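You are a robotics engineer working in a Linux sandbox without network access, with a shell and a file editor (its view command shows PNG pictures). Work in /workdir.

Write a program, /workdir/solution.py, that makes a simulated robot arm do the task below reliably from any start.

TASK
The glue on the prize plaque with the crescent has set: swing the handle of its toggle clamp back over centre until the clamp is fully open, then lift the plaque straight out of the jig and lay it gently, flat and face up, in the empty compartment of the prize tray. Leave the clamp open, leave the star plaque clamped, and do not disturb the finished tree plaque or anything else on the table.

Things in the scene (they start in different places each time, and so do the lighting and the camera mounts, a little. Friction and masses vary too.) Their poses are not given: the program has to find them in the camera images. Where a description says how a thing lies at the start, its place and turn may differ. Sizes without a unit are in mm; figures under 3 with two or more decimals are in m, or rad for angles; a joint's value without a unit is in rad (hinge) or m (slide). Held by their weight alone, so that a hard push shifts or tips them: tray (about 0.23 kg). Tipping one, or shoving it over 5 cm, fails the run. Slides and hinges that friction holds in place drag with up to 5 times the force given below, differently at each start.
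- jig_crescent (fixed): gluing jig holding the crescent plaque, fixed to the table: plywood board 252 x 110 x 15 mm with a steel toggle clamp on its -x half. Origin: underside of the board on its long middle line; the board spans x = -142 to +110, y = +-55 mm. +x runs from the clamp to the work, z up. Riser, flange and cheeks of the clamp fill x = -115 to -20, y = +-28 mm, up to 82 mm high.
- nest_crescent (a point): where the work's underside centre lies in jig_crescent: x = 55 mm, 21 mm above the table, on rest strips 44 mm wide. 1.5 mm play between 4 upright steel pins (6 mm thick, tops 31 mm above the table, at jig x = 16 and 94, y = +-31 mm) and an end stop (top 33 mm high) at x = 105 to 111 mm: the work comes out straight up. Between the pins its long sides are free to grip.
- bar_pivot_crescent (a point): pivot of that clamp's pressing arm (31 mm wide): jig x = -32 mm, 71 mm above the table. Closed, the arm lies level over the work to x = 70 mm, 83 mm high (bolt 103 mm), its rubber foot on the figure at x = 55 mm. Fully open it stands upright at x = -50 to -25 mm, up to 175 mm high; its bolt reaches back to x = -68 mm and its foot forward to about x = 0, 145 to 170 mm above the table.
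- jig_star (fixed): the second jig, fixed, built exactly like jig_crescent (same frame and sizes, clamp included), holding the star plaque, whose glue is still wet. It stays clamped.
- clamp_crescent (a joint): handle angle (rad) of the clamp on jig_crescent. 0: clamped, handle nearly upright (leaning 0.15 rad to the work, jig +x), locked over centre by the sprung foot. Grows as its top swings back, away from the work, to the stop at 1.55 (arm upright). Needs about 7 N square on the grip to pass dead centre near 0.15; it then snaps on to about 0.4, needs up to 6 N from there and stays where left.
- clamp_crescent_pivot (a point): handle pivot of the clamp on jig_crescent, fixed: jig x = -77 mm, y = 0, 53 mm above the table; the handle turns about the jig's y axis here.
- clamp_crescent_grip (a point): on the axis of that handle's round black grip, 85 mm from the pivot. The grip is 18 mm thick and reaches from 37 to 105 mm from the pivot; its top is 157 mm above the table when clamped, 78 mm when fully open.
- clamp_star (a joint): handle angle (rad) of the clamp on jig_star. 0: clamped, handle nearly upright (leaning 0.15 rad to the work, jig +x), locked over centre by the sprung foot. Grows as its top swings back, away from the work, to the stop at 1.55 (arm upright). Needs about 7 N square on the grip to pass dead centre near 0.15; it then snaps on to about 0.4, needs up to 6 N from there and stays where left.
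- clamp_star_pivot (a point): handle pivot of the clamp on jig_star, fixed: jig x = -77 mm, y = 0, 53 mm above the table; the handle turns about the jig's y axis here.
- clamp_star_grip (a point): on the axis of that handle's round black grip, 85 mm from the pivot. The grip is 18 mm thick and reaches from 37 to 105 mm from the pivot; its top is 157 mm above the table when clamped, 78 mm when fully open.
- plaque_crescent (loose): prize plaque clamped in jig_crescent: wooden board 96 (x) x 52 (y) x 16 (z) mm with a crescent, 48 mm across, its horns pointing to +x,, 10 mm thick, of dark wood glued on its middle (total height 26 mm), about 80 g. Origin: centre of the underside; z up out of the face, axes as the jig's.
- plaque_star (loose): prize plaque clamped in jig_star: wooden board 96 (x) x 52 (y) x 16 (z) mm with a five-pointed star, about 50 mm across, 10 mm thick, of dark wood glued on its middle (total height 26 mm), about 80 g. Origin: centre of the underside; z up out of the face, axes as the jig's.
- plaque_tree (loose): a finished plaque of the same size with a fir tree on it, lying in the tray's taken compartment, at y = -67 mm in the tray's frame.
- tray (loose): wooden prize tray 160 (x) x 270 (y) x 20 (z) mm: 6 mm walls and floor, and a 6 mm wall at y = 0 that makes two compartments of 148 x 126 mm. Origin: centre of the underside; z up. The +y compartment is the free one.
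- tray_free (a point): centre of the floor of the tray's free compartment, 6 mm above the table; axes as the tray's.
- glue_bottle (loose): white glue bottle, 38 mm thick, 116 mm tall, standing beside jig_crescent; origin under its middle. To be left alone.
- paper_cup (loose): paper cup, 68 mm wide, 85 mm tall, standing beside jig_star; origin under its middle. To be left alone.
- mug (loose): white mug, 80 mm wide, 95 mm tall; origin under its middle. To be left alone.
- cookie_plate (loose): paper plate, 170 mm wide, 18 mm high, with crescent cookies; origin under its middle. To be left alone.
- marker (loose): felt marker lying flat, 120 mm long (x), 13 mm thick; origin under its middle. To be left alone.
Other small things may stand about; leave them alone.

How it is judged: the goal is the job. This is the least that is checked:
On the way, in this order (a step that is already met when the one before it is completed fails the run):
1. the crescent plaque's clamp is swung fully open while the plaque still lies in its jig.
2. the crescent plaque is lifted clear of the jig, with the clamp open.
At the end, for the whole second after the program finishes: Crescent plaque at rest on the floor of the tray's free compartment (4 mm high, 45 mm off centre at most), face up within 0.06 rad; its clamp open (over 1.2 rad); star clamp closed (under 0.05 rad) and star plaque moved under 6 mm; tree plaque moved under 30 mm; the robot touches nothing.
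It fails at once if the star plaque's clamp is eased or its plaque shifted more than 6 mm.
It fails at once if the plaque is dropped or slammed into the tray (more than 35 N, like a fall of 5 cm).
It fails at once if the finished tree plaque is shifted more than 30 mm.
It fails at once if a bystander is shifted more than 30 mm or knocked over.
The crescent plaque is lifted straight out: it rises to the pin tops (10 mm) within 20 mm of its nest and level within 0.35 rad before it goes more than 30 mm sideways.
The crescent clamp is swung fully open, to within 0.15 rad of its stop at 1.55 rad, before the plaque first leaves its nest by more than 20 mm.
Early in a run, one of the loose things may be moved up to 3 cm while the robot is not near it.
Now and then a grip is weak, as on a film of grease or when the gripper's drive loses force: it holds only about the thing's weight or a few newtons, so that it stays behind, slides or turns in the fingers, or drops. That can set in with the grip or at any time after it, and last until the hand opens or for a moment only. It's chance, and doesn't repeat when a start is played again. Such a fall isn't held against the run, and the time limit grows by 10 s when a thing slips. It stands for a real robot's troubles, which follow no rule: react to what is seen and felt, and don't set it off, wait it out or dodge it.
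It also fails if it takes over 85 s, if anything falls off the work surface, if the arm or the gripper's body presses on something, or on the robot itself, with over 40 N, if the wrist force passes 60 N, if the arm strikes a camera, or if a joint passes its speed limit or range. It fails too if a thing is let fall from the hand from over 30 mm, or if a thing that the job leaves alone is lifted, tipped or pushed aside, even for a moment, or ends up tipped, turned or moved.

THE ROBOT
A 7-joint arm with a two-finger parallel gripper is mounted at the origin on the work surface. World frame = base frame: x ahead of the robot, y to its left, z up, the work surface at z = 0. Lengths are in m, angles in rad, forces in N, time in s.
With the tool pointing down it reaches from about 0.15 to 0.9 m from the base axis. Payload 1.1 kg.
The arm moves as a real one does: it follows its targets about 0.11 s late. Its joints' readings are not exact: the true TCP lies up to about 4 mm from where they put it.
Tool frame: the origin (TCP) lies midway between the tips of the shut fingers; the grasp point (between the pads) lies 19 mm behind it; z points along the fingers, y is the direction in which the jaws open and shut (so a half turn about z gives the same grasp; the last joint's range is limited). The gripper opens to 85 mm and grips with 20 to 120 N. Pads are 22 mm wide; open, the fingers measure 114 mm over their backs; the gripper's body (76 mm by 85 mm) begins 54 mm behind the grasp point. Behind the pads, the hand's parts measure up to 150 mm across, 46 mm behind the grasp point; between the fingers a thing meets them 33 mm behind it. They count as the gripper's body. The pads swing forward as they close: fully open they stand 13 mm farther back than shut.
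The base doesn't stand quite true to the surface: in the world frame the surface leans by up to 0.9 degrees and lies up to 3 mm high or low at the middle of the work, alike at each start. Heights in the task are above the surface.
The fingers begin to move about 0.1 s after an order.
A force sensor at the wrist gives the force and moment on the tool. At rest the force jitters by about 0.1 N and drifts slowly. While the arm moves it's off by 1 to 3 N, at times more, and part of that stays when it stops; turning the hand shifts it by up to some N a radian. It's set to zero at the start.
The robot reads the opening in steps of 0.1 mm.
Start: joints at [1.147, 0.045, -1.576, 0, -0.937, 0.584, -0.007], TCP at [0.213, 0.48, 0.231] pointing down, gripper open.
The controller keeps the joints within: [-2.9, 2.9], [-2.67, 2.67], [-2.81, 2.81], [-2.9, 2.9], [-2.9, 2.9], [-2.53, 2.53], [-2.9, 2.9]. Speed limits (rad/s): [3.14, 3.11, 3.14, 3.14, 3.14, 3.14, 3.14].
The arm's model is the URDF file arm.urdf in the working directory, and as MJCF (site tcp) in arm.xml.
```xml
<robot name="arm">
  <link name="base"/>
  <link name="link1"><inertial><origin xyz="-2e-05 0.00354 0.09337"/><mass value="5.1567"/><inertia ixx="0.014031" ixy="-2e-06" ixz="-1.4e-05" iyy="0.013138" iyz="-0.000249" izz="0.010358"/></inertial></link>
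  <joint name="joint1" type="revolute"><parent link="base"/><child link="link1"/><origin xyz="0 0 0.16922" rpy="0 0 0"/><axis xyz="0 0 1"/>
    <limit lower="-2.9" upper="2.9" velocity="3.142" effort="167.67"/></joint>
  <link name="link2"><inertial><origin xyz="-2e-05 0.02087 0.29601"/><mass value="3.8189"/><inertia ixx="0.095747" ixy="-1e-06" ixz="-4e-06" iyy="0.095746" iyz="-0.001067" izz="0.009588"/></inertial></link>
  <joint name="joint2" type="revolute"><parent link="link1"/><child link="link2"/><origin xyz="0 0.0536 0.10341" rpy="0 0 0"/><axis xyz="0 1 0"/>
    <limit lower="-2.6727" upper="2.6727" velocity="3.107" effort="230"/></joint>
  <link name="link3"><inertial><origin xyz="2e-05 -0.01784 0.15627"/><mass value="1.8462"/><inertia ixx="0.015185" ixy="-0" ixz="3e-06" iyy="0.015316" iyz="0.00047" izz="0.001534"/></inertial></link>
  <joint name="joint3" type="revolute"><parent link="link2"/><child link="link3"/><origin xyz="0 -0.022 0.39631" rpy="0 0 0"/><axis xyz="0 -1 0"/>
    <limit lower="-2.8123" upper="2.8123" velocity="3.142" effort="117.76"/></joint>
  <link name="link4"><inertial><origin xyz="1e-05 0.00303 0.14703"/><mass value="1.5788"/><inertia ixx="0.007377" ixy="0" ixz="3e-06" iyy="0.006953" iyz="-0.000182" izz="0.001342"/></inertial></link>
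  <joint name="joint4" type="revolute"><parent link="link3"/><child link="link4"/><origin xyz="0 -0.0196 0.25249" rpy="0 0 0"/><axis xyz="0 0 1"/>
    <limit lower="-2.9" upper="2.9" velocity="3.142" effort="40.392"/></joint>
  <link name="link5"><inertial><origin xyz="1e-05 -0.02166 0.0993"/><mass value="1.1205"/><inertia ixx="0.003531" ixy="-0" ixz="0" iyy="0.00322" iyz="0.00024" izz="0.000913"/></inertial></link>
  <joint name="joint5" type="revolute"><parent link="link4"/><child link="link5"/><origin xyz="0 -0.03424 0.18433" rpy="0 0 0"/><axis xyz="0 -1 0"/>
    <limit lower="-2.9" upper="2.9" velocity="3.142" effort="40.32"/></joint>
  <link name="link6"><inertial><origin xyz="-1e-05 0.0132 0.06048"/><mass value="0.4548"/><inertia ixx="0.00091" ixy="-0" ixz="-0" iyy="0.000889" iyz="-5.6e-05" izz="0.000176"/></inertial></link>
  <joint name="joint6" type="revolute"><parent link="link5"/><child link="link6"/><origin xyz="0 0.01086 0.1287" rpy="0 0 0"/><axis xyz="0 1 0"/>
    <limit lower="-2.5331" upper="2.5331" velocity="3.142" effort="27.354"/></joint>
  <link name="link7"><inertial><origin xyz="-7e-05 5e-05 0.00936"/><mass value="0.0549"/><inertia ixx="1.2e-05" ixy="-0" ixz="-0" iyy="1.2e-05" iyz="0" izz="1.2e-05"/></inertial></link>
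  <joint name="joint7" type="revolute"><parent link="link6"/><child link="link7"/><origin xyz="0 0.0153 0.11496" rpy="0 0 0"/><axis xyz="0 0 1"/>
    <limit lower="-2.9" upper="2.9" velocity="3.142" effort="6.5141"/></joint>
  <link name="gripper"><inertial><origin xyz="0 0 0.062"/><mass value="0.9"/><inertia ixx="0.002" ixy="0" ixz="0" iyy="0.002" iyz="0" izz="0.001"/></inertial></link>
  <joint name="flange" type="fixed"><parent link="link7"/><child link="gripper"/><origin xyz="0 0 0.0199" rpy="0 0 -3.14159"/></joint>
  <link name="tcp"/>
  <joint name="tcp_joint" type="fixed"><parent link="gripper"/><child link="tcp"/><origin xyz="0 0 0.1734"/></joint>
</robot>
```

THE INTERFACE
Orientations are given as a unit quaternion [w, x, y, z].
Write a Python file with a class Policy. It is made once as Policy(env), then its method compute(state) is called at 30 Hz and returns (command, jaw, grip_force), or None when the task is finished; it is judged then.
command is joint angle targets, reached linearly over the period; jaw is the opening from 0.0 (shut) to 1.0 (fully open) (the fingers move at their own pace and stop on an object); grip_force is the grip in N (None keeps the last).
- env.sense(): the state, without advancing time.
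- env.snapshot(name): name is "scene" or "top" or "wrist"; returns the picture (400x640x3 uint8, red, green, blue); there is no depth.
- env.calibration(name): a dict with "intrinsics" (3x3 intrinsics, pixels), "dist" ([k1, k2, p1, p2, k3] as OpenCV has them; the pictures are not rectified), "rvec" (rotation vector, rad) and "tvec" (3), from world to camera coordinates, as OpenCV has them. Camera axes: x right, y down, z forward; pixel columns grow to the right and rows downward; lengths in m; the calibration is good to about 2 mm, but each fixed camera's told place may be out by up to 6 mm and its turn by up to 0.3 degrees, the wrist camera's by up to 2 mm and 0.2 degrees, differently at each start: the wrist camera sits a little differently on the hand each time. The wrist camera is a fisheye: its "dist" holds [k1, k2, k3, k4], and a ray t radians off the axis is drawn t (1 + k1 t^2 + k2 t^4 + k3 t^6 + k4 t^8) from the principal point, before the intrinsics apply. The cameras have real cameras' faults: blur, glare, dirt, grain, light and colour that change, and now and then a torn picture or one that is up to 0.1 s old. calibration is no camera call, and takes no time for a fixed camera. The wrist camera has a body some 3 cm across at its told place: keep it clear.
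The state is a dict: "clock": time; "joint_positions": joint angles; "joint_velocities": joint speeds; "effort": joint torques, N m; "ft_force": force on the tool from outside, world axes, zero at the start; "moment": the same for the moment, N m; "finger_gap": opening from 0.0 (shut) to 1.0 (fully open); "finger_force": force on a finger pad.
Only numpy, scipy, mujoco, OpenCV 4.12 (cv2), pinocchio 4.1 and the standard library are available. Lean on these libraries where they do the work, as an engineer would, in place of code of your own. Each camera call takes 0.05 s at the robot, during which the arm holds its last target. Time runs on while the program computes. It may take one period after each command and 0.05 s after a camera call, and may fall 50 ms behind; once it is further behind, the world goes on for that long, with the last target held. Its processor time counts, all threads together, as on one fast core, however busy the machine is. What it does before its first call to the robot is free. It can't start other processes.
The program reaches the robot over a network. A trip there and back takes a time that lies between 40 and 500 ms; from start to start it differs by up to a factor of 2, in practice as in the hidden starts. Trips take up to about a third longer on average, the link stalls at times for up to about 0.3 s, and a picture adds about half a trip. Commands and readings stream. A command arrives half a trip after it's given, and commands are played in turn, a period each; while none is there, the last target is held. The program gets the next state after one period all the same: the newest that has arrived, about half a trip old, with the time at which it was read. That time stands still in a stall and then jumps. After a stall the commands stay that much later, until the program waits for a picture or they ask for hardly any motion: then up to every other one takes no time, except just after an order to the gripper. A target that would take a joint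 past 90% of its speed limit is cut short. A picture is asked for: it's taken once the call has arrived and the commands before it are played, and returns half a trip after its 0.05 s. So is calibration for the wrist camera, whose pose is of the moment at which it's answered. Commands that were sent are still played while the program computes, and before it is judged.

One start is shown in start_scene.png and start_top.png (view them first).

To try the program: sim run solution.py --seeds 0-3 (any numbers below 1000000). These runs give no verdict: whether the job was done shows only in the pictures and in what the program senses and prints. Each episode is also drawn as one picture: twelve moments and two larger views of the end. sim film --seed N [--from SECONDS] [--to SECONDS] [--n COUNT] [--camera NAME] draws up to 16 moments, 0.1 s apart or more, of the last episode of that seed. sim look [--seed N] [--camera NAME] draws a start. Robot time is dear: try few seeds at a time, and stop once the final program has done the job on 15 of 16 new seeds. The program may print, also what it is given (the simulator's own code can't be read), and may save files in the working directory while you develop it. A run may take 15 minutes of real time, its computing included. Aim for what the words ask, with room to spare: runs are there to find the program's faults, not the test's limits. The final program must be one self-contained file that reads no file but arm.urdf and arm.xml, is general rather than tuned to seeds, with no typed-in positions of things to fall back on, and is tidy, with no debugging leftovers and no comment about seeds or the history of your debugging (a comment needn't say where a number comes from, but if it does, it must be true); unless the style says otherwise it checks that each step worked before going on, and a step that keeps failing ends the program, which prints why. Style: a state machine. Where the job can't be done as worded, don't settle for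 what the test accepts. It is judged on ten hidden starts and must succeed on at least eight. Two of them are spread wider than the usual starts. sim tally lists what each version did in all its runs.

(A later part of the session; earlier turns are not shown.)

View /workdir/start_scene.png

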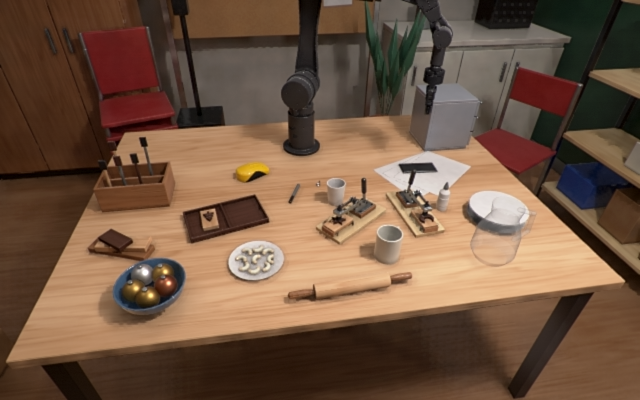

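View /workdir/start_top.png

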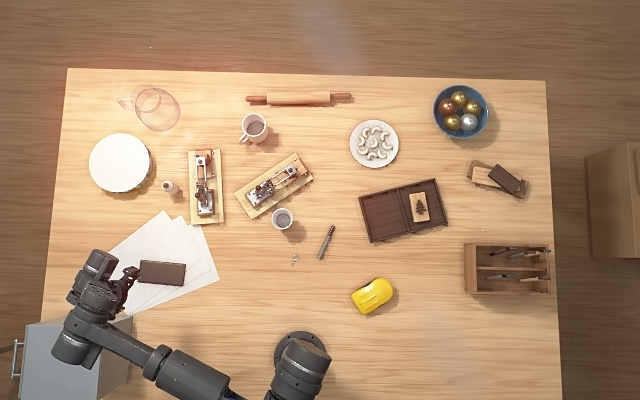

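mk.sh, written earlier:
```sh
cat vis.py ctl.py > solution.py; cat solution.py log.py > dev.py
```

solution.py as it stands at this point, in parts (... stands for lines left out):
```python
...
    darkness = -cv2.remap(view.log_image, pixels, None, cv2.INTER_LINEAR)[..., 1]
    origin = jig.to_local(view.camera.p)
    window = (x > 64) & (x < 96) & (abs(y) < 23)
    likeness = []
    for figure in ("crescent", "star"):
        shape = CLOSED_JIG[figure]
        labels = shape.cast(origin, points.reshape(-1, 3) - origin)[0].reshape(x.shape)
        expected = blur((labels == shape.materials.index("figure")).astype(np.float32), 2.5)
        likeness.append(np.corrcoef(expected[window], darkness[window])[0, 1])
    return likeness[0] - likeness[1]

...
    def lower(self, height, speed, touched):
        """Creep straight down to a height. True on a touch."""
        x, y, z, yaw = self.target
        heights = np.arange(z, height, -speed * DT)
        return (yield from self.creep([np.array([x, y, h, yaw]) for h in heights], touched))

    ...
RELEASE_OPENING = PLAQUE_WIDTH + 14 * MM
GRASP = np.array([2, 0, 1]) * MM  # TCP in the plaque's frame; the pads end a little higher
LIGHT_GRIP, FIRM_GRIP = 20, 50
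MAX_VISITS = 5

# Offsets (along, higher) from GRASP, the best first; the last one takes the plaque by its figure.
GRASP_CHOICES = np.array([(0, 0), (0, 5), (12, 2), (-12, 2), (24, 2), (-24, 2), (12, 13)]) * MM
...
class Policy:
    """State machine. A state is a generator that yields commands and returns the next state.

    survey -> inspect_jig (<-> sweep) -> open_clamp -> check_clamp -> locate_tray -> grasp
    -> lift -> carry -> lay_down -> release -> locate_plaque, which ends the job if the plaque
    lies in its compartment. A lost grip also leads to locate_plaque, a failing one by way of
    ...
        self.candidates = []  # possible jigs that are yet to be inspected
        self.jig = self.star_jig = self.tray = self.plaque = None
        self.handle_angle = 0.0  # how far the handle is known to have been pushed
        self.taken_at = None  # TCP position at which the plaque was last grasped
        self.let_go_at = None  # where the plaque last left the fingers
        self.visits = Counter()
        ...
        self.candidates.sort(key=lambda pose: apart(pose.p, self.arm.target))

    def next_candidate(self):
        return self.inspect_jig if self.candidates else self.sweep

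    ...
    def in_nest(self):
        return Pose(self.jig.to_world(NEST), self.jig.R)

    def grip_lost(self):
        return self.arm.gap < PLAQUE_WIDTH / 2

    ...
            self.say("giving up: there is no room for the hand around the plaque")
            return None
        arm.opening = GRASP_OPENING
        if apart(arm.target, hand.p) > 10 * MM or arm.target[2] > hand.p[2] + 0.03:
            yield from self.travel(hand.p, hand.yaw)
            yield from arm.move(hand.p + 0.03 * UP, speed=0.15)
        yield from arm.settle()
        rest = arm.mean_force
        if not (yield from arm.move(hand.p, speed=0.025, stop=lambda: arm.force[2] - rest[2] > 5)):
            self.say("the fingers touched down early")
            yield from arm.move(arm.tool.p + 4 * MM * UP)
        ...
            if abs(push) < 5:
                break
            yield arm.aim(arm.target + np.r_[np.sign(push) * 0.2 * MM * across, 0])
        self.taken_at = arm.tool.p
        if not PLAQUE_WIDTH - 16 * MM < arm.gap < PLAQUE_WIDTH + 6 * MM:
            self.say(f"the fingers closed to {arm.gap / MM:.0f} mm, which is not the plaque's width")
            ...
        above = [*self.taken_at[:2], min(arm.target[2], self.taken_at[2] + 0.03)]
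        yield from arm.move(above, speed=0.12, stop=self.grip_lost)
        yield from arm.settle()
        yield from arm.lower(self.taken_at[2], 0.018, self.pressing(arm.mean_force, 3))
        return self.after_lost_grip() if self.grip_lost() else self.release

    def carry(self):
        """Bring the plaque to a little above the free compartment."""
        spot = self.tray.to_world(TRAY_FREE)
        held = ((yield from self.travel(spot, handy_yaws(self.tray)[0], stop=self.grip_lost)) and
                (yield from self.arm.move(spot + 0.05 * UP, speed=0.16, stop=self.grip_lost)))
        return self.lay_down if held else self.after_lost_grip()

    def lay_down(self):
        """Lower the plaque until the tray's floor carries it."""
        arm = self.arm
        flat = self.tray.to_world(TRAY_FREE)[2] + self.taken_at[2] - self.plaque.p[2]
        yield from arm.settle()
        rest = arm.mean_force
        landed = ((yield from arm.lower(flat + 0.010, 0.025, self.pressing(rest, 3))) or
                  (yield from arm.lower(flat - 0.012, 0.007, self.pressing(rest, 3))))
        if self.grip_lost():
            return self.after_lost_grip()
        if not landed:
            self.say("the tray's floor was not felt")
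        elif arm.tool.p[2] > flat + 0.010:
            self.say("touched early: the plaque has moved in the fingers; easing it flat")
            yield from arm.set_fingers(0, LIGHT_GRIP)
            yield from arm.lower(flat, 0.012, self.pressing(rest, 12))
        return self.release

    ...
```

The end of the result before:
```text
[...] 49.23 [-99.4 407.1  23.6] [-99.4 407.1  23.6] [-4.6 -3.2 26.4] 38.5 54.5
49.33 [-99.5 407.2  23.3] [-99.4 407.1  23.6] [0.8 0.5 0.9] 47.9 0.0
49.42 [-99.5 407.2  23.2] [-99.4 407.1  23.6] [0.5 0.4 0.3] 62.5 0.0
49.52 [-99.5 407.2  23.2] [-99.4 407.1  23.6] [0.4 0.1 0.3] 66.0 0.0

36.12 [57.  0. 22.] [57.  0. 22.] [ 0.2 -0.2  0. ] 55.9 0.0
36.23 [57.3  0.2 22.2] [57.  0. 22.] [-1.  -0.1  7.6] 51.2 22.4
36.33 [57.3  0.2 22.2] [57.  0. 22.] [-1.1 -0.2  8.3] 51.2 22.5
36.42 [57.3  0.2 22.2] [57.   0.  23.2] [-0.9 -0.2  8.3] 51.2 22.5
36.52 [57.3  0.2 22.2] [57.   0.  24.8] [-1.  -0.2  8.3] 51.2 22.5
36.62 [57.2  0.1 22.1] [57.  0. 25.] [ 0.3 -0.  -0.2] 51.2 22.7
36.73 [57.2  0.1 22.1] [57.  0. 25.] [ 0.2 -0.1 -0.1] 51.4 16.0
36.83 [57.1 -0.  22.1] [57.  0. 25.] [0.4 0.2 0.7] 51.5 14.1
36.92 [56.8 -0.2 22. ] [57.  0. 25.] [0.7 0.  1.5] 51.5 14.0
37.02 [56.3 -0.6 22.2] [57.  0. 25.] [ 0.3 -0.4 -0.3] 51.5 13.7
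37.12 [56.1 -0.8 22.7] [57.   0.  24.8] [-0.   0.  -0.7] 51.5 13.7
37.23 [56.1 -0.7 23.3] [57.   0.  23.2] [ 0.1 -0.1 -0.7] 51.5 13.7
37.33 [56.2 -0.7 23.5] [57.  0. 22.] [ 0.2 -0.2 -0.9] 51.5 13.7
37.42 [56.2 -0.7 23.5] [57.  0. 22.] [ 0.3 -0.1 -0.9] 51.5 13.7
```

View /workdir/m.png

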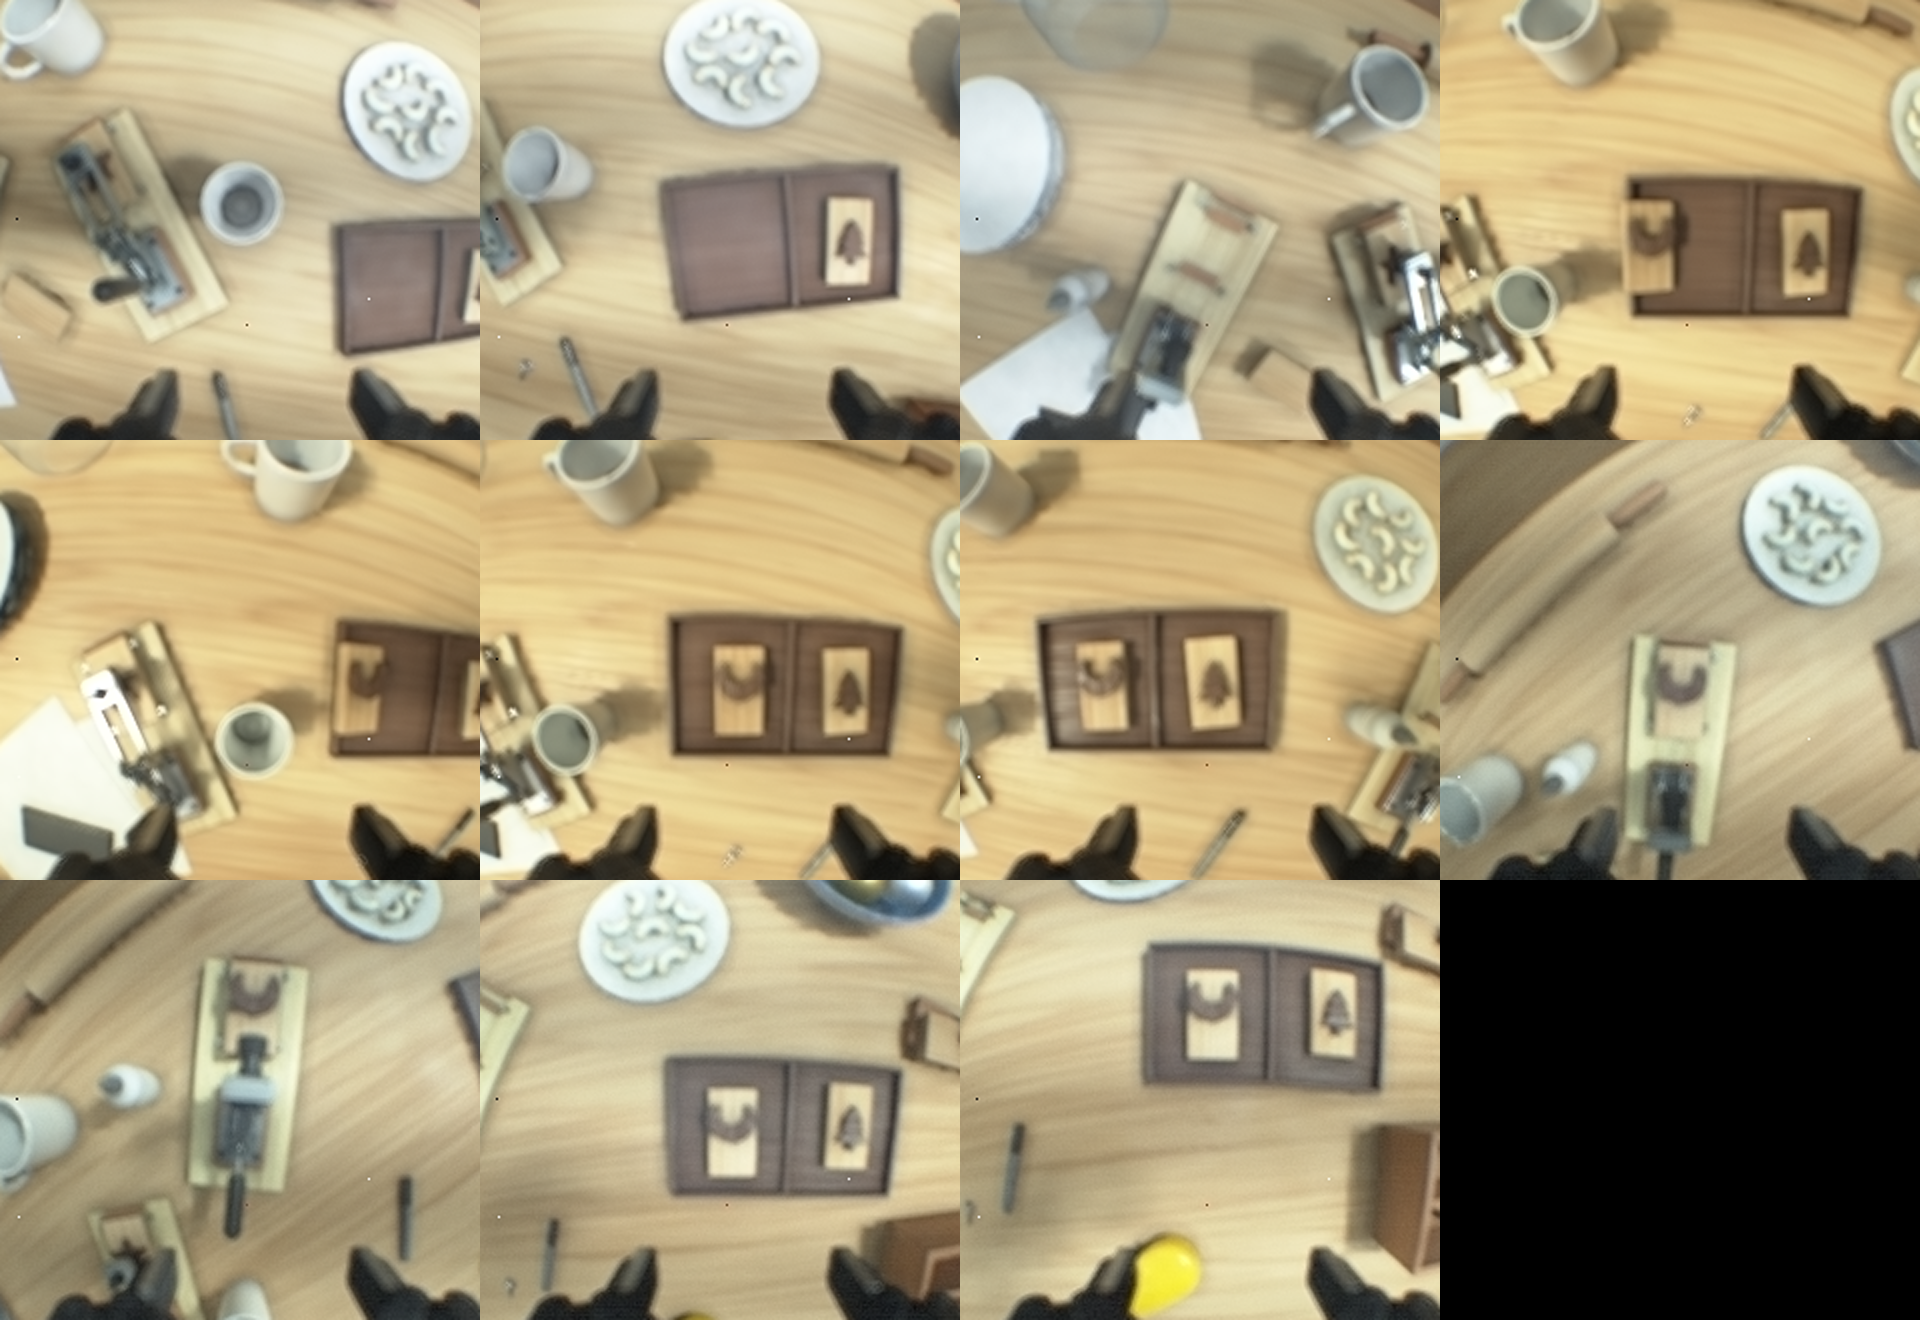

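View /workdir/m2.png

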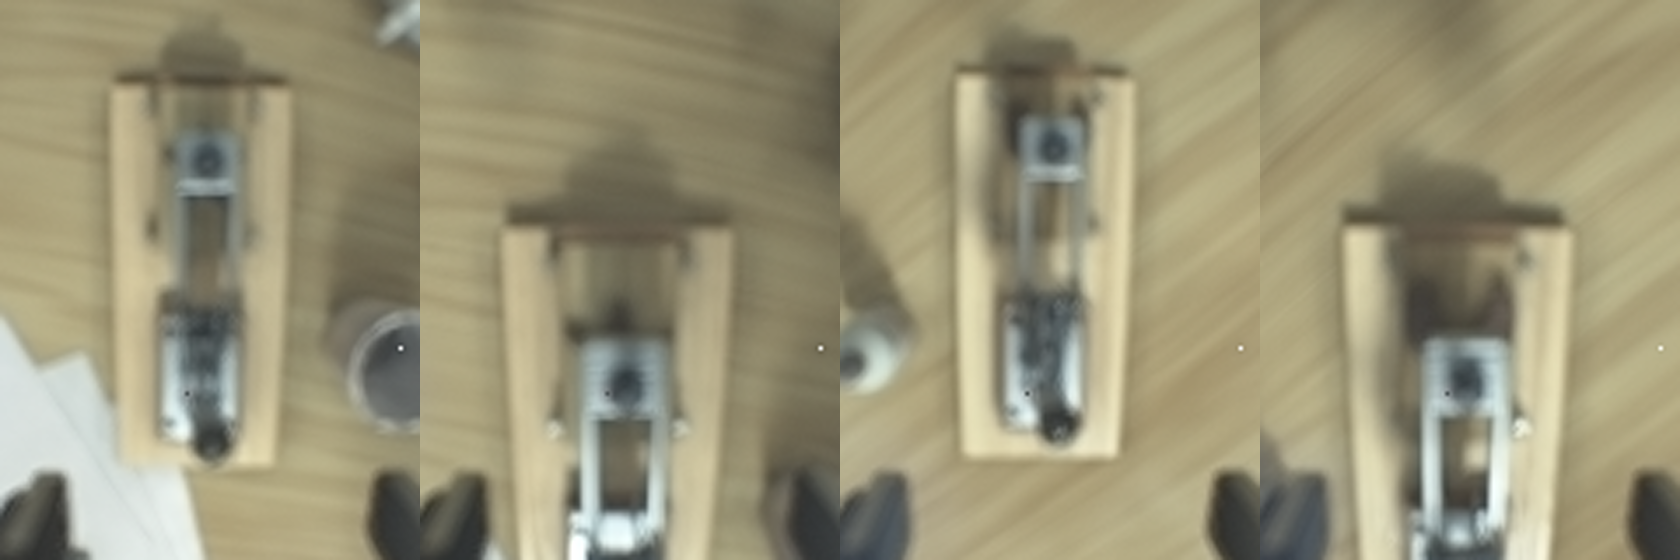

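```bash
cd /workdir; cat > t7.py <<'E'
from solution import *
import pickle,glob
np.set_printoptions(precision=2,suppress=True,linewidth=200)
def mk(p):
    v=View(p['im'],p['cal'],True);v.hide_hand(Pose(*p['tool']),p['gap']);return v
C=[];S=[]
for f in sorted(glob.glob('d/r_*'))[2:]:
    D=pickle.load(open(f,'rb'));V=[mk(p) for p in D['P'] if p['state']=='inspect_jig']
    for L,k,v in ((C,'jig',V[-2:]),(S,'star_jig',V[:-2])):
        if v: p=align(CLOSED_JIG['star'],v,Pose(*D[k]),FINE).pose;L.append(np.mean([crescent_evidence(x,p) for x in v]))
print(np.sort(C),np.sort(S))
E
export OPENBLAS_NUM_THREADS=1; python t7.py; python - <<'E'
def rep(a,b):
    global s
    assert a in s,a; s=s.replace(a,b)
s=open('vis.py').read()
rep('''    likeness = []
''','''
    def folded(image):  # both figures are symmetric about the jig's middle line; shadows rarely are
        return (image + image[::-1])[window]

    likeness = []
''')
rep("expected[window], darkness[window]","folded(expected), folded(darkness)")
open('vis.py','w').write(s)
s=open('ctl.py').read()
rep("MAX_VISITS = 5\n","TOUCH_SPEED = 8 * MM  # slow enough to stop gently despite the network's delay\nMAX_VISITS = 5\n")
rep("self.arm.move(spot + 0.05 * UP, speed=0.16","self.arm.move(spot + 0.03 * UP, speed=0.14")
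rep('''        spot = self.tray.to_world(TRAY_FREE)
        held''','''        spot = self.laying_point()
        held''')
rep("self.tray.to_world(TRAY_FREE)[2] + self.taken_at[2] - self.plaque.p[2]","self.laying_point()[2]")
rep('''    def grip_lost''','''    def laying_point(self):
        """TCP position at which the held plaque lies in the middle of the free compartment."""
        return self.tray.to_world(TRAY_FREE) + self.grip_offset @ self.laying_hand().T

    def grip_lost''')
rep("""        return self.tray.to_world(TRAY_FREE) + self.grip_offset @ self.laying_hand().T
""","""        offset = -self.taken.to_local(self.plaque.p)
        return Pose.upright(self.tray.to_world(TRAY_FREE), handy_yaws(self.tray)[0]).to_world(offset)
""")
rep("self.taken_at = None  # TCP position at which the plaque was last grasped","self.taken = None  # the hand's place and yaw when it last grasped the plaque")
rep("self.taken_at = arm.tool.p","self.taken = Pose.upright(arm.tool.p, hand.yaw)");rep("self.taken_at","self.taken.p")
rep('''        landed = ((yield from arm.lower(flat + 0.010, 0.025, self.pressing(rest, 3))) or
                  (yield from arm.lower(flat - 0.012, 0.007, self.pressing(rest, 3))))''','''        landed = yield from arm.lower(flat - 0.016, TOUCH_SPEED, self.pressing(rest, 3))''')
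rep("flat + 0.010:","flat + 0.012:")
rep("arm.lower(flat, 0.012, self.pressing(rest, 12))","arm.lower(flat, TOUCH_SPEED, self.pressing(rest, 10))")
rep("0.018, self.pressing","TOUCH_SPEED, self.pressing");rep("self.taken.p[2] + 0.03)]","self.taken.p[2] + 0.025)]")
rep('''        if not (yield from arm.move(hand.p, speed=0.025, stop=lambda: arm.force[2] - rest[2] > 5)):''','''        speed = 0.03 if np.allclose(self.plaque.p, self.in_nest().p) else TOUCH_SPEED
        if (yield from arm.lower(hand.p[2], speed, lambda: arm.force[2] - rest[2] > 5)):''')
rep("heights = np.arange(z, height, -speed * DT)","heights = np.r_[np.arange(z, height, -speed * DT), height]")
rep("if apart(arm.target, hand.p) > 10 * MM or","if apart(arm.target, hand.p) > 3 * MM or")
open('ctl.py','w').write(s)
E
sh mk.sh; python t7.py; sed -n '/the arm$/,$p' solution.py; awk 'length>104' solution.py
```

```text
[0.34 0.44 0.53 0.54 0.59 0.59 0.59 0.6  0.62 0.63 0.66 0.66 0.69 0.7  0.71 0.71 0.73 0.74 0.76 0.77 0.85] [-0.63 -0.59 -0.52 -0.45 -0.45 -0.35 -0.35 -0.35 -0.34 -0.13 -0.1  -0.09]
[0.48 0.5  0.63 0.65 0.66 0.68 0.71 0.71 0.73 0.74 0.76 0.77 0.77 0.77 0.78 0.78 0.79 0.8  0.82 0.87 0.87] [-0.67 -0.64 -0.63 -0.54 -0.48 -0.39 -0.39 -0.38 -0.37 -0.16 -0.11 -0.11]
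# ---------------------------------------------------------------- the arm

def wrap(angle):
    return (angle + np.pi) % (2 * np.pi) - np.pi


def apart(a, b):
    """Distance between two points seen from above."""
    return np.hypot(a[0] - b[0], a[1] - b[1])


def bearing(point):
    return np.arctan2(point[1], point[0])


class Bump(Exception):
    """The hand met something during a free move and has gone back to where the move began."""


class Arm:
    """Kinematics and motions. Motions are generators that yield one command a period.

    A target is (x, y, z, yaw): fingers down, with the camera on the side that yaw points to.
    """

    TURN_SPEED = 0.9
    MAX_WRIST_TURN = 2.7
    BUMP_FORCE = 18

    def __init__(self, state):
        self.model = mujoco.MjModel.from_xml_path("arm.xml")
        self.data = mujoco.MjData(self.model)
        self.joints = np.array(state["joint_positions"])
        self.posture = self.joints.copy()
        self.readings = deque([state], maxlen=5)
        self.target = np.r_[self.tool.p, self.tool.yaw]
        self.opening = MAX_OPENING
        self.grip_force = 40

    def forward(self, joints):
        self.data.qpos[:] = joints
        mujoco.mj_kinematics(self.model, self.data)
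        return Pose(self.data.site_xpos[0].copy(), self.data.site_xmat[0].reshape(3, 3).copy())

    @property
    def tool(self):
        return self.forward(self.readings[-1]["joint_positions"])

    @property
    def gap(self):
        return self.readings[-1]["finger_gap"] * MAX_OPENING

    @property
    def pad_force(self):
        return max(reading["finger_force"] for reading in self.readings)

    @property
    def force(self):
        return np.asarray(self.readings[-1]["ft_force"])

    @property
    def mean_force(self):
        return np.mean([reading["ft_force"] for reading in self.readings], axis=0)

    @property
    def link_stalled(self):
        return len(self.readings) > 2 and self.readings[-1]["clock"] == self.readings[-3]["clock"]

    def command(self):
        return self.joints.copy(), self.opening / MAX_OPENING, self.grip_force

    def aim(self, target):
        """Command for a target near the last one; the spare joint keeps the wrist's posture."""
        self.target = target
        rotation = Rotation.from_euler("ZX", [target[3], np.pi]).as_matrix()
        jacobian = np.zeros((6, 7))
        for posture_gain in (0.02, 0, 0):
            tool = self.forward(self.joints)
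            mujoco.mj_comPos(self.model, self.data)
            mujoco.mj_jacSite(self.model, self.data, jacobian[:3], jacobian[3:], 0)
            error = np.r_[target[:3] - tool.p, Rotation.from_matrix(rotation @ tool.R.T).as_rotvec()]
            drift = posture_gain * (self.posture - self.joints) * [0, 0, 0, 1, 1, 1, 0]
            inverse = jacobian.T @ np.linalg.inv(jacobian @ jacobian.T + 1e-4 * np.eye(6))
            self.joints = self.joints + drift + inverse @ (error - jacobian @ drift)
        return self.command()

    def hold(self, seconds):
        for _ in range(round(seconds / DT)):
            yield self.command()

    def settle(self):
        """Wait until the readings show the arm at rest."""
        yield from self.hold(0.25)
        for _ in range(30):
            if not self.link_stalled and np.abs(self.readings[-1]["joint_velocities"]).max() < 0.01:
                return
            yield self.command()

    def set_fingers(self, opening, grip_force=40):
        """Move the fingers and wait until they stop."""
        self.opening, self.grip_force = opening, grip_force
        yield from self.hold(0.45)
        for _ in range(45):
            still = np.ptp([reading["finger_gap"] for reading in self.readings]) < 0.004
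            there = abs(self.gap - opening) < 2 * MM or (self.gap > opening and self.pad_force > 0.5)
            if still and there and not self.link_stalled:
                return
            yield self.command()

    def follow(self, targets, stop):
        """Play targets in turn. Returns False as soon as `stop()` holds."""
        for target in targets:
            if stop():
                return False
            yield self.aim(target)
        return True

    def path(self, goal, speed):
        """Targets along a minimum-jerk straight line, at a mean speed or slower."""
        change, swing = goal - self.target, bearing(goal) - bearing(self.target)
        length = np.linalg.norm(change[:3])
        angle = np.abs([change[3], swing, change[3] - swing]).max()
        seconds = max(length / speed, angle / self.TURN_SPEED, 2 * np.sqrt(length), DT)
        phase = np.linspace(0, 1, round(seconds / DT) + 1)[1:, None]
        return self.target + change * phase ** 3 * (10 - 15 * phase + 6 * phase ** 2)

    def move(self, position, yaw=None, speed=0.25, stop=lambda: False):
        """Free move. Returns False if `stop()` ended it; raises Bump if it met something."""
        start, goal = self.target, np.r_[position, self.target[3]]
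        if yaw is not None:
            turn = wrap(yaw - bearing(goal))
            goal[3] = bearing(goal) + np.clip(turn, -self.MAX_WRIST_TURN, self.MAX_WRIST_TURN)
        limit = np.linalg.norm(self.force) + self.BUMP_FORCE

        def bumped():
            return np.linalg.norm(self.force) > limit

        arrived = yield from self.follow(self.path(goal, speed), lambda: bumped() or stop())
        if bumped():
            yield from self.follow(self.path(start, 0.2), lambda: False)
            raise Bump
        return arrived

    def creep(self, targets, touched):
        """Play closely spaced targets, pausing while no readings arrive. True once `touched()`."""
        for target in targets:
            while self.link_stalled:
                yield self.command()
            if touched():
                yield self.aim(np.r_[self.tool.p, self.target[3]])
                return True
            yield self.aim(target)
        return False

    def lower(self, height, speed, touched):
        """Creep straight down to a height. True on a touch."""
        x, y, z, yaw = self.target
        heights = np.r_[np.arange(z, height, -speed * DT), height]
        return (yield from self.creep([np.array([x, y, h, yaw]) for h in heights], touched))

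    def rise(self, height, **options):
        return (yield from self.move([*self.target[:2], max(height, self.target[2])], **options))


# ---------------------------------------------------------------- the job

TRAVEL_HEIGHT = 0.21  # of the fingertips: above an open clamp
WORKSPACE = (0.5, 0.0), (0.45, 0.75)  # centre and half size of the area that is searched
SWEEP_POINTS = [polar(0.52, angle) for angle in (0.6, 0.0, -0.6)]  # wrist views that cover it
MIN_SCORE = 0.38
SIGHTED_HEIGHT_BIAS = 3 * MM  # a loose plaque is seen about this much higher than it is felt
PAD_HALF_WIDTH = 11 * MM
PUSH_RADIUS = 85 * MM
PUSH_OPENING = 4 * MM
GRASP_OPENING = PLAQUE_WIDTH + 18 * MM
RELEASE_OPENING = PLAQUE_WIDTH + 14 * MM
GRASP = np.array([2, 0, 1]) * MM  # TCP in the plaque's frame; the pads end a little higher
LIGHT_GRIP, FIRM_GRIP = 20, 50
TOUCH_SPEED = 8 * MM  # slow enough to stop gently despite the network's delay
MAX_VISITS = 5

# Offsets (along, higher) from GRASP, the best first; the last one takes the plaque by its figure.
GRASP_CHOICES = np.array([(0, 0), (0, 5), (12, 2), (-12, 2), (24, 2), (-24, 2), (12, 13)]) * MM

# Underside of the hand at GRASP_OPENING, from the TCP: pads, links, palm, body; then the camera.
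HAND_UNDERSIDE = np.array(
    [(x, side * y, z)
     for half_length, y0, y1, z in ((11, 36, 43, 5), (14, 36, 52, 30), (20, 0, 70, 52), (40, 0, 40, 73))
     for x in np.linspace(-half_length, half_length, half_length // 5 + 1)
     for y in np.linspace(y0, y1, (y1 - y0) // 10 + 2) for side in (-1, 1)]
    + [(x, y, 120) for x in range(55, 96, 10) for y in range(-10, 31, 10)]) * MM


def handy_yaws(pose):
    """The directions along a thing's x axis that the wrist can turn to, the easier one first."""
    turns = sorted((wrap(pose.yaw + flip - bearing(pose.p)) for flip in (0, np.pi)), key=abs)
    return [bearing(pose.p) + turn for turn in turns if abs(turn) < Arm.MAX_WRIST_TURN]


class Policy:
    """State machine. A state is a generator that yields commands and returns the next state.

    survey -> inspect_jig (<-> sweep) -> open_clamp -> check_clamp -> locate_tray -> grasp
    -> lift -> carry -> lay_down -> release -> locate_plaque, which ends the job if the plaque
    lies in its compartment. A lost grip also leads to locate_plaque, a failing one by way of
    put_back, and from there to grasp.
    """

    def __init__(self, env):
        self.env = env
        self.arm = None
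        self.candidates = []  # possible jigs that are yet to be inspected
        self.jig = self.star_jig = self.tray = self.plaque = None
        self.handle_angle = 0.0  # how far the handle is known to have been pushed
        self.taken = None  # the hand's place and yaw when it last grasped the plaque
        self.let_go_at = None  # where the plaque last left the fingers
        self.visits = Counter()
        self.commands = self.run()

    def compute(self, state):
        if self.arm is None:
            self.arm = Arm(state)
        self.arm.readings.append(state)
        return next(self.commands, None)

    def run(self):
        state = self.survey
        while state is not None:
            self.visits[state] += 1
            if self.visits[state] > MAX_VISITS:
                self.say(f"giving up: step '{state.__name__}' keeps failing")
                break
            self.say(state.__name__)
            try:
                state = yield from state()
            except Bump:
                self.say("the hand met something and backed off")
                yield from self.arm.settle()
        yield from self.arm.settle()

    # Helpers

    def say(self, text):
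        print(f"{self.arm.readings[-1]['clock']:5.1f} s  {text}")

    def picture(self, camera):
        view = View(self.env.snapshot(camera), self.env.calibration(camera), camera == "wrist")
        if view.on_wrist:
            view.hide_hand(self.arm.tool, self.arm.gap)
        return view

    def travel(self, position, yaw, **options):
        """Go up, then across at travel height to above a position."""
        return ((yield from self.arm.rise(TRAVEL_HEIGHT, **options)) and
                (yield from self.arm.move([*position[:2], TRAVEL_HEIGHT], yaw, **options)))

    def look_at(self, position, yaw):
        """Wrist picture from travel height, with the camera about over a position."""
        yield from self.arm.rise(TRAVEL_HEIGHT)
        self.arm.opening = MAX_OPENING
        yield from self.travel(position[:2] - polar(0.05, yaw), yaw)
        yield from self.arm.settle()
        return self.picture("wrist")

    def note_jigs(self, view, centre, half_size, count):
        """Keep the best new jigs in a view as candidates, nearest first; there are two in all."""
        for pose, score in find(view, JIG_PATTERN, CLOSED_JIG["star"], centre, half_size, count):
            known = self.candidates + ([self.star_jig] if self.star_jig else [])
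            new = all(apart(pose.p, other.p) > 0.16 for other in known)
            if score > MIN_SCORE and new and len(known) < 2:
                self.candidates.append(pose)
        self.candidates.sort(key=lambda pose: apart(pose.p, self.arm.target))

    def next_candidate(self):
        return self.inspect_jig if self.candidates else self.sweep

    def pushing_point(self, angle):
        """TCP position at which the fingertips' rear edge holds the handle at an angle."""
        edge = swung(np.array([HANDLE_RADIUS, 0, PUSH_RADIUS]), 0, angle - HANDLE_LEAN)
        return self.jig.to_world(HANDLE_PIVOT + edge + [PAD_HALF_WIDTH, 0, 0])

    def pushed_angle(self):
        """Angle of a handle that lies against the fingertips where they are now."""
        x, _, z = self.jig.to_local(self.arm.tool.p) - HANDLE_PIVOT - [PAD_HALF_WIDTH, 0, 0]
        return HANDLE_LEAN + np.arctan2(-x, z) + np.arctan2(HANDLE_RADIUS, PUSH_RADIUS)

    def in_nest(self):
        return Pose(self.jig.to_world(NEST), self.jig.R)

    def laying_point(self):
        """TCP position at which the held plaque lies in the middle of the free compartment."""
        offset = -self.taken.to_local(self.plaque.p)
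        return Pose.upright(self.tray.to_world(TRAY_FREE), handy_yaws(self.tray)[0]).to_world(offset)

    def grip_lost(self):
        return self.arm.gap < PLAQUE_WIDTH / 2

    def pressing(self, rest, force):
        """Test that ends a descent: the held plaque presses down with a force, or is gone."""
        return lambda: self.arm.force[2] - rest[2] > force or self.grip_lost()

    def after_lost_grip(self):
        self.say("the plaque slipped out of the fingers")
        self.let_go_at = self.arm.tool.p
        return self.locate_plaque

    def hand_clearance(self, hand):
        """Least height of the hand's underside over the jigs and the tray."""
        clearance = 1.0
        for shape, pose in ((EMPTY_JIG, self.jig), (CLOSED_JIG["star"], self.star_jig),
                            (TRAY, self.tray)):
            for point in pose.to_local(hand.to_world(HAND_UNDERSIDE)) if pose else []:
                distance = shape.cast(point + UP, -UP[None])[1][0]
                if distance > 0:
                    clearance = min(clearance, distance - 1)
        return clearance

    def choose_grasp(self):
        """The most central and deepest grasp for which the hand has room, or None."""
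        for along, higher in GRASP_CHOICES:
            for yaw in handy_yaws(self.plaque):
                hand = Pose.upright(self.plaque.to_world(GRASP + [along, 0, higher]), yaw)
                if self.hand_clearance(hand) > 1 * MM:
                    return hand
        return None

    def is_lookalike(self, position):
        """Whether a plaque seen here would really be a clamp or one of the other plaques."""
        for jig, x0, x1 in ((self.jig, -0.2, -0.01), (self.star_jig, -0.15, 0.1)):
            if jig:
                x, y, _ = jig.to_local(position)
                if x0 < x < x1 and abs(y) < 0.04:
                    return True
        return apart(position, self.tray.to_world(TRAY_TAKEN)) < 0.045

    def look_for_plaque(self, place):
        """Look near a place from two sides; returns the plaque's pose and the views, or None."""
        yaw = self.arm.target[3]
        first = yield from self.look_at(place, yaw)
        fits = find(first, PLAQUE_PATTERN, PLAQUE, place, (0.2, 0.2), 6, cell=3 * MM)
        fits = [fit for fit in fits if fit.score > 0.47 and not self.is_lookalike(fit.pose.p)]
        if not fits:
            return None
        stations = [fits[0].pose.p[:2] + polar(0.12, yaw + k * np.pi / 2) for k in (1, 2, 3)]
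        station = max(stations, key=lambda p: apart(p, first.camera.p) - abs(np.hypot(*p) - 0.5) / 2)
        views = [first, (yield from self.look_at(station, yaw))]
        for fit in fits[:2]:
            pose, score = triangulate(PLAQUE, views, fit.pose, CRESCENT_MIDDLE)
            if score > 0.28 and -0.02 < pose.p[2] < 0.06 and not self.is_lookalike(pose.p):
                return Pose(pose.p - SIGHTED_HEIGHT_BIAS * UP, pose.R), views
        return None

    def plaque_is_home(self):
        """Whether the plaque lies in the free compartment, clear of the walls and therefore flat."""
        corners = self.tray.to_local(self.plaque.to_world(PLAQUE.corners)) - TRAY_FREE
        return np.all(np.abs(corners[:, :2]) < COMPARTMENT / 2 - 5 * MM)

    # States

    def survey(self):
        """Find the tray and the jigs roughly with a fixed camera."""
        view = self.picture("top" if self.visits[self.survey] % 2 else "scene")
        self.tray, score = find(view, TRAY_PATTERN, TRAY, *WORKSPACE, 2)[0]
        if score < MIN_SCORE:
            self.say("no tray in sight")
            yield from self.arm.hold(0.5)
            return self.survey
        self.note_jigs(view, *WORKSPACE, 6)
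        return self.next_candidate()

    def sweep(self):
        """Search the emptiest parts of the table with the wrist camera, one part a visit."""
        taken = [thing.p for thing in (self.tray, self.star_jig) if thing]
        points = sorted(SWEEP_POINTS, key=lambda point: -min(apart(point, p) for p in taken))
        point = points[(self.visits[self.sweep] - 1) % len(points)]
        view = yield from self.look_at(point, bearing(point))
        self.note_jigs(view, point, (0.35, 0.35), 3)
        return self.next_candidate()

    def inspect_jig(self):
        """Measure a candidate jig from above and from its work end, and read its figure."""
        pose = self.candidates[0]
        views = [(yield from self.look_at(pose.p, pose.yaw))]
        pose, score = align(CLOSED_JIG["star"], views, pose)
        if score < MIN_SCORE:
            self.say("this is not a jig")
            self.candidates.pop(0)
            return self.next_candidate()
        yield from self.arm.move(pose.to_world([0.04, 0, 0.13]), pose.yaw)
        yield from self.arm.settle()
        views.append(self.picture("wrist"))
        self.candidates.pop(0)
        pose = align(CLOSED_JIG["star"], views, pose, FINE).pose
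        evidence = np.mean([crescent_evidence(view, pose) for view in views])
        if evidence > (0.2 if self.star_jig else 0.38):
            self.say(f"this jig holds the crescent (evidence {evidence:.2f})")
            self.jig = align(CLOSED_JIG["crescent"], views, pose, FINE, height_sigma=6 * MM).pose
            if self.candidates:
                self.star_jig = self.candidates.pop()
            return self.open_clamp
        if evidence < 0.15:
            self.say(f"this jig holds the star (evidence {evidence:.2f})")
            self.star_jig = pose
        else:
            self.say(f"cannot tell this jig's figure (evidence {evidence:.2f})")
            self.candidates.append(pose)
        return self.next_candidate()

    def open_clamp(self):
        """Push the handle round its arc with the nearly shut fingers until its stop is felt."""
        arm = self.arm
        near_stop = HANDLE_STOP - 0.05
        first = min(self.handle_angle, near_stop) - 0.2
        if self.visits[self.open_clamp] > 1:
            yield from self.travel(self.pushing_point(first), self.jig.yaw)
        arm.opening = PUSH_OPENING
        yield from arm.move(self.pushing_point(first), self.jig.yaw)
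        yield from arm.set_fingers(PUSH_OPENING, 80)
        rest = arm.mean_force

        def load_exceeds(limit):
            load = np.linalg.norm(arm.force - rest)
            if load > 3:
                self.handle_angle = max(self.handle_angle, self.pushed_angle())
            return load > limit

        def targets(angles):
            return [np.r_[self.pushing_point(angle), arm.target[3]] for angle in angles]

        seconds = 0.8 + 1.6 * (near_stop - first)
        ease = (1 - np.cos(np.linspace(0, np.pi, round(seconds / DT)))) / 2
        swing = targets(first + (near_stop - first) * ease)
        stopped = not (yield from arm.follow(swing, lambda: load_exceeds(42)))
        if not stopped:
            drag = np.linalg.norm(arm.mean_force - rest)
            last_bit = targets(np.arange(near_stop, HANDLE_STOP + 0.4, 0.09 * DT))
            stopped = yield from arm.creep(last_bit, lambda: load_exceeds(drag + 7))
        height_error = arm.tool.p[2] - self.pushing_point(HANDLE_STOP)[2]
        yield from arm.move(self.pushing_point(self.pushed_angle() - 0.1))
        if not stopped or abs(height_error) > 10 * MM:
            self.say("the handle's stop was not felt where it should be")
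            return self.open_clamp
        self.jig = Pose(self.jig.p + 0.7 * height_error * UP, self.jig.R)  # touch refines sight
        self.plaque = self.in_nest()
        return self.check_clamp

    def check_clamp(self):
        """See that the clamp stays open."""
        view = yield from self.look_at(self.jig.to_world([-0.03, 0, 0]), self.jig.yaw)
        opened, closed = (align(shape, [view], self.jig, FINE[:2]).score
                          for shape in (OPEN_JIG, CLOSED_JIG["crescent"]))
        if opened > closed:
            return self.locate_tray
        self.say("the clamp does not look open")
        return self.open_clamp

    def locate_tray(self):
        """Measure the tray from close by; it may have been moved since the survey."""
        view = yield from self.look_at(self.tray.p, handy_yaws(self.tray)[0])
        pose, score = find(view, TRAY_PATTERN, TRAY, self.tray.p, (0.22, 0.22), 1)[0]
        if score < MIN_SCORE:
            self.say("the tray is not recognised from close by")
            return self.locate_tray
        self.tray = pose
        return self.grasp

    def grasp(self):
        """Take the plaque by its long sides, centre the hand on it by feel and take its weight."""
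        arm, hand = self.arm, self.choose_grasp()
        if hand is None:
            self.say("giving up: there is no room for the hand around the plaque")
            return None
        arm.opening = GRASP_OPENING
        if apart(arm.target, hand.p) > 3 * MM or arm.target[2] > hand.p[2] + 0.03:
            yield from self.travel(hand.p, hand.yaw)
            yield from arm.move(hand.p + 0.03 * UP, speed=0.15)
        yield from arm.settle()
        rest = arm.mean_force
        speed = 0.03 if np.allclose(self.plaque.p, self.in_nest().p) else TOUCH_SPEED
        if (yield from arm.lower(hand.p[2], speed, lambda: arm.force[2] - rest[2] > 5)):
            self.say("the fingers touched down early")
            yield from arm.move(arm.tool.p + 4 * MM * UP)
        yield from arm.settle()
        rest = arm.mean_force
        yield from arm.set_fingers(0, LIGHT_GRIP)
        across = arm.tool.R[:, 1]
        for _ in range(10):
            push = (arm.force - rest) @ across
            if abs(push) < 5:
                break
            yield arm.aim(arm.target + np.r_[np.sign(push) * 0.2 * MM * across, 0])
        self.taken = Pose.upright(arm.tool.p, hand.yaw)
        if not PLAQUE_WIDTH - 16 * MM < arm.gap < PLAQUE_WIDTH + 6 * MM:
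            self.say(f"the fingers closed to {arm.gap / MM:.0f} mm, which is not the plaque's width")
            return self.release
        yield from arm.rise(arm.target[2] + 3 * MM, speed=0.01)
        yield from arm.set_fingers(0, FIRM_GRIP)
        if arm.pad_force < FIRM_GRIP / 2:
            self.say(f"the grip is weak ({arm.pad_force:.0f} N)")
            yield from arm.move(hand.p, speed=0.01)
            yield from arm.set_fingers(GRASP_OPENING)
            return self.grasp
        return self.lift

    def lift(self):
        """Straight up: slowly until clear of the pins, then to travel height."""
        arm = self.arm
        gap = arm.gap

        def failing():
            return arm.pad_force < FIRM_GRIP / 4 or arm.gap < gap - 2.5 * MM

        if ((yield from arm.rise(arm.target[2] + 0.02, speed=0.025, stop=failing)) and
                (yield from arm.rise(TRAVEL_HEIGHT, speed=0.15, stop=failing))):
            return self.carry
        self.say("the grip is failing")
        return self.put_back

    def put_back(self):
        """Set the plaque down where it was taken, so that it can be gripped afresh."""
        arm = self.arm
        yield from arm.settle()
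        above = [*self.taken.p[:2], min(arm.target[2], self.taken.p[2] + 0.025)]
        yield from arm.move(above, speed=0.12, stop=self.grip_lost)
        yield from arm.settle()
        yield from arm.lower(self.taken.p[2], TOUCH_SPEED, self.pressing(arm.mean_force, 3))
        return self.after_lost_grip() if self.grip_lost() else self.release

    def carry(self):
        """Bring the plaque to a little above the free compartment."""
        spot = self.laying_point()
        held = ((yield from self.travel(spot, handy_yaws(self.tray)[0], stop=self.grip_lost)) and
                (yield from self.arm.move(spot + 0.03 * UP, speed=0.14, stop=self.grip_lost)))
        return self.lay_down if held else self.after_lost_grip()

    def lay_down(self):
        """Lower the plaque until the tray's floor carries it."""
        arm = self.arm
        flat = self.laying_point()[2]
        yield from arm.settle()
        rest = arm.mean_force
        landed = yield from arm.lower(flat - 0.016, TOUCH_SPEED, self.pressing(rest, 3))
        if self.grip_lost():
            return self.after_lost_grip()
        if not landed:
            self.say("the tray's floor was not felt")
        elif arm.tool.p[2] > flat + 0.012:
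            self.say("touched early: the plaque has moved in the fingers; easing it flat")
            yield from arm.set_fingers(0, LIGHT_GRIP)
            yield from arm.lower(flat, TOUCH_SPEED, self.pressing(rest, 10))
        return self.release

    def release(self):
        """Open the fingers and draw them straight up off the plaque."""
        self.let_go_at = self.arm.tool.p
        opening = np.clip(self.arm.gap + 8 * MM, RELEASE_OPENING, MAX_OPENING)
        yield from self.arm.set_fingers(opening, LIGHT_GRIP)
        yield from self.arm.rise(self.arm.target[2] + 0.035, speed=0.06)
        return self.locate_plaque

    def locate_plaque(self):
        """See where the plaque lies: the job is done, or it has to be picked up again."""
        for place in (self.let_go_at, self.tray.to_world(TRAY_FREE), self.jig.to_world(NEST)):
            sighting = yield from self.look_for_plaque(place)
            if sighting:
                break
        else:
            self.say("giving up: the plaque is not to be seen lying face up")
            return None
        self.plaque, views = sighting
        if apart(self.plaque.p, self.tray.p) < 0.15:
            self.tray = align(TRAY, views, self.tray, FINE).pose
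            if self.plaque_is_home():
                offset = apart(self.plaque.p, self.tray.to_world(TRAY_FREE))
                self.say(f"done: the plaque lies {offset / MM:.0f} mm from its compartment's centre")
                return None
        nest = self.in_nest()
        if (np.linalg.norm(self.plaque.p - nest.p) < 6 * MM
                and abs(wrap(self.plaque.yaw - nest.yaw)) < 0.1):
            self.plaque = nest
        return self.grasp
```

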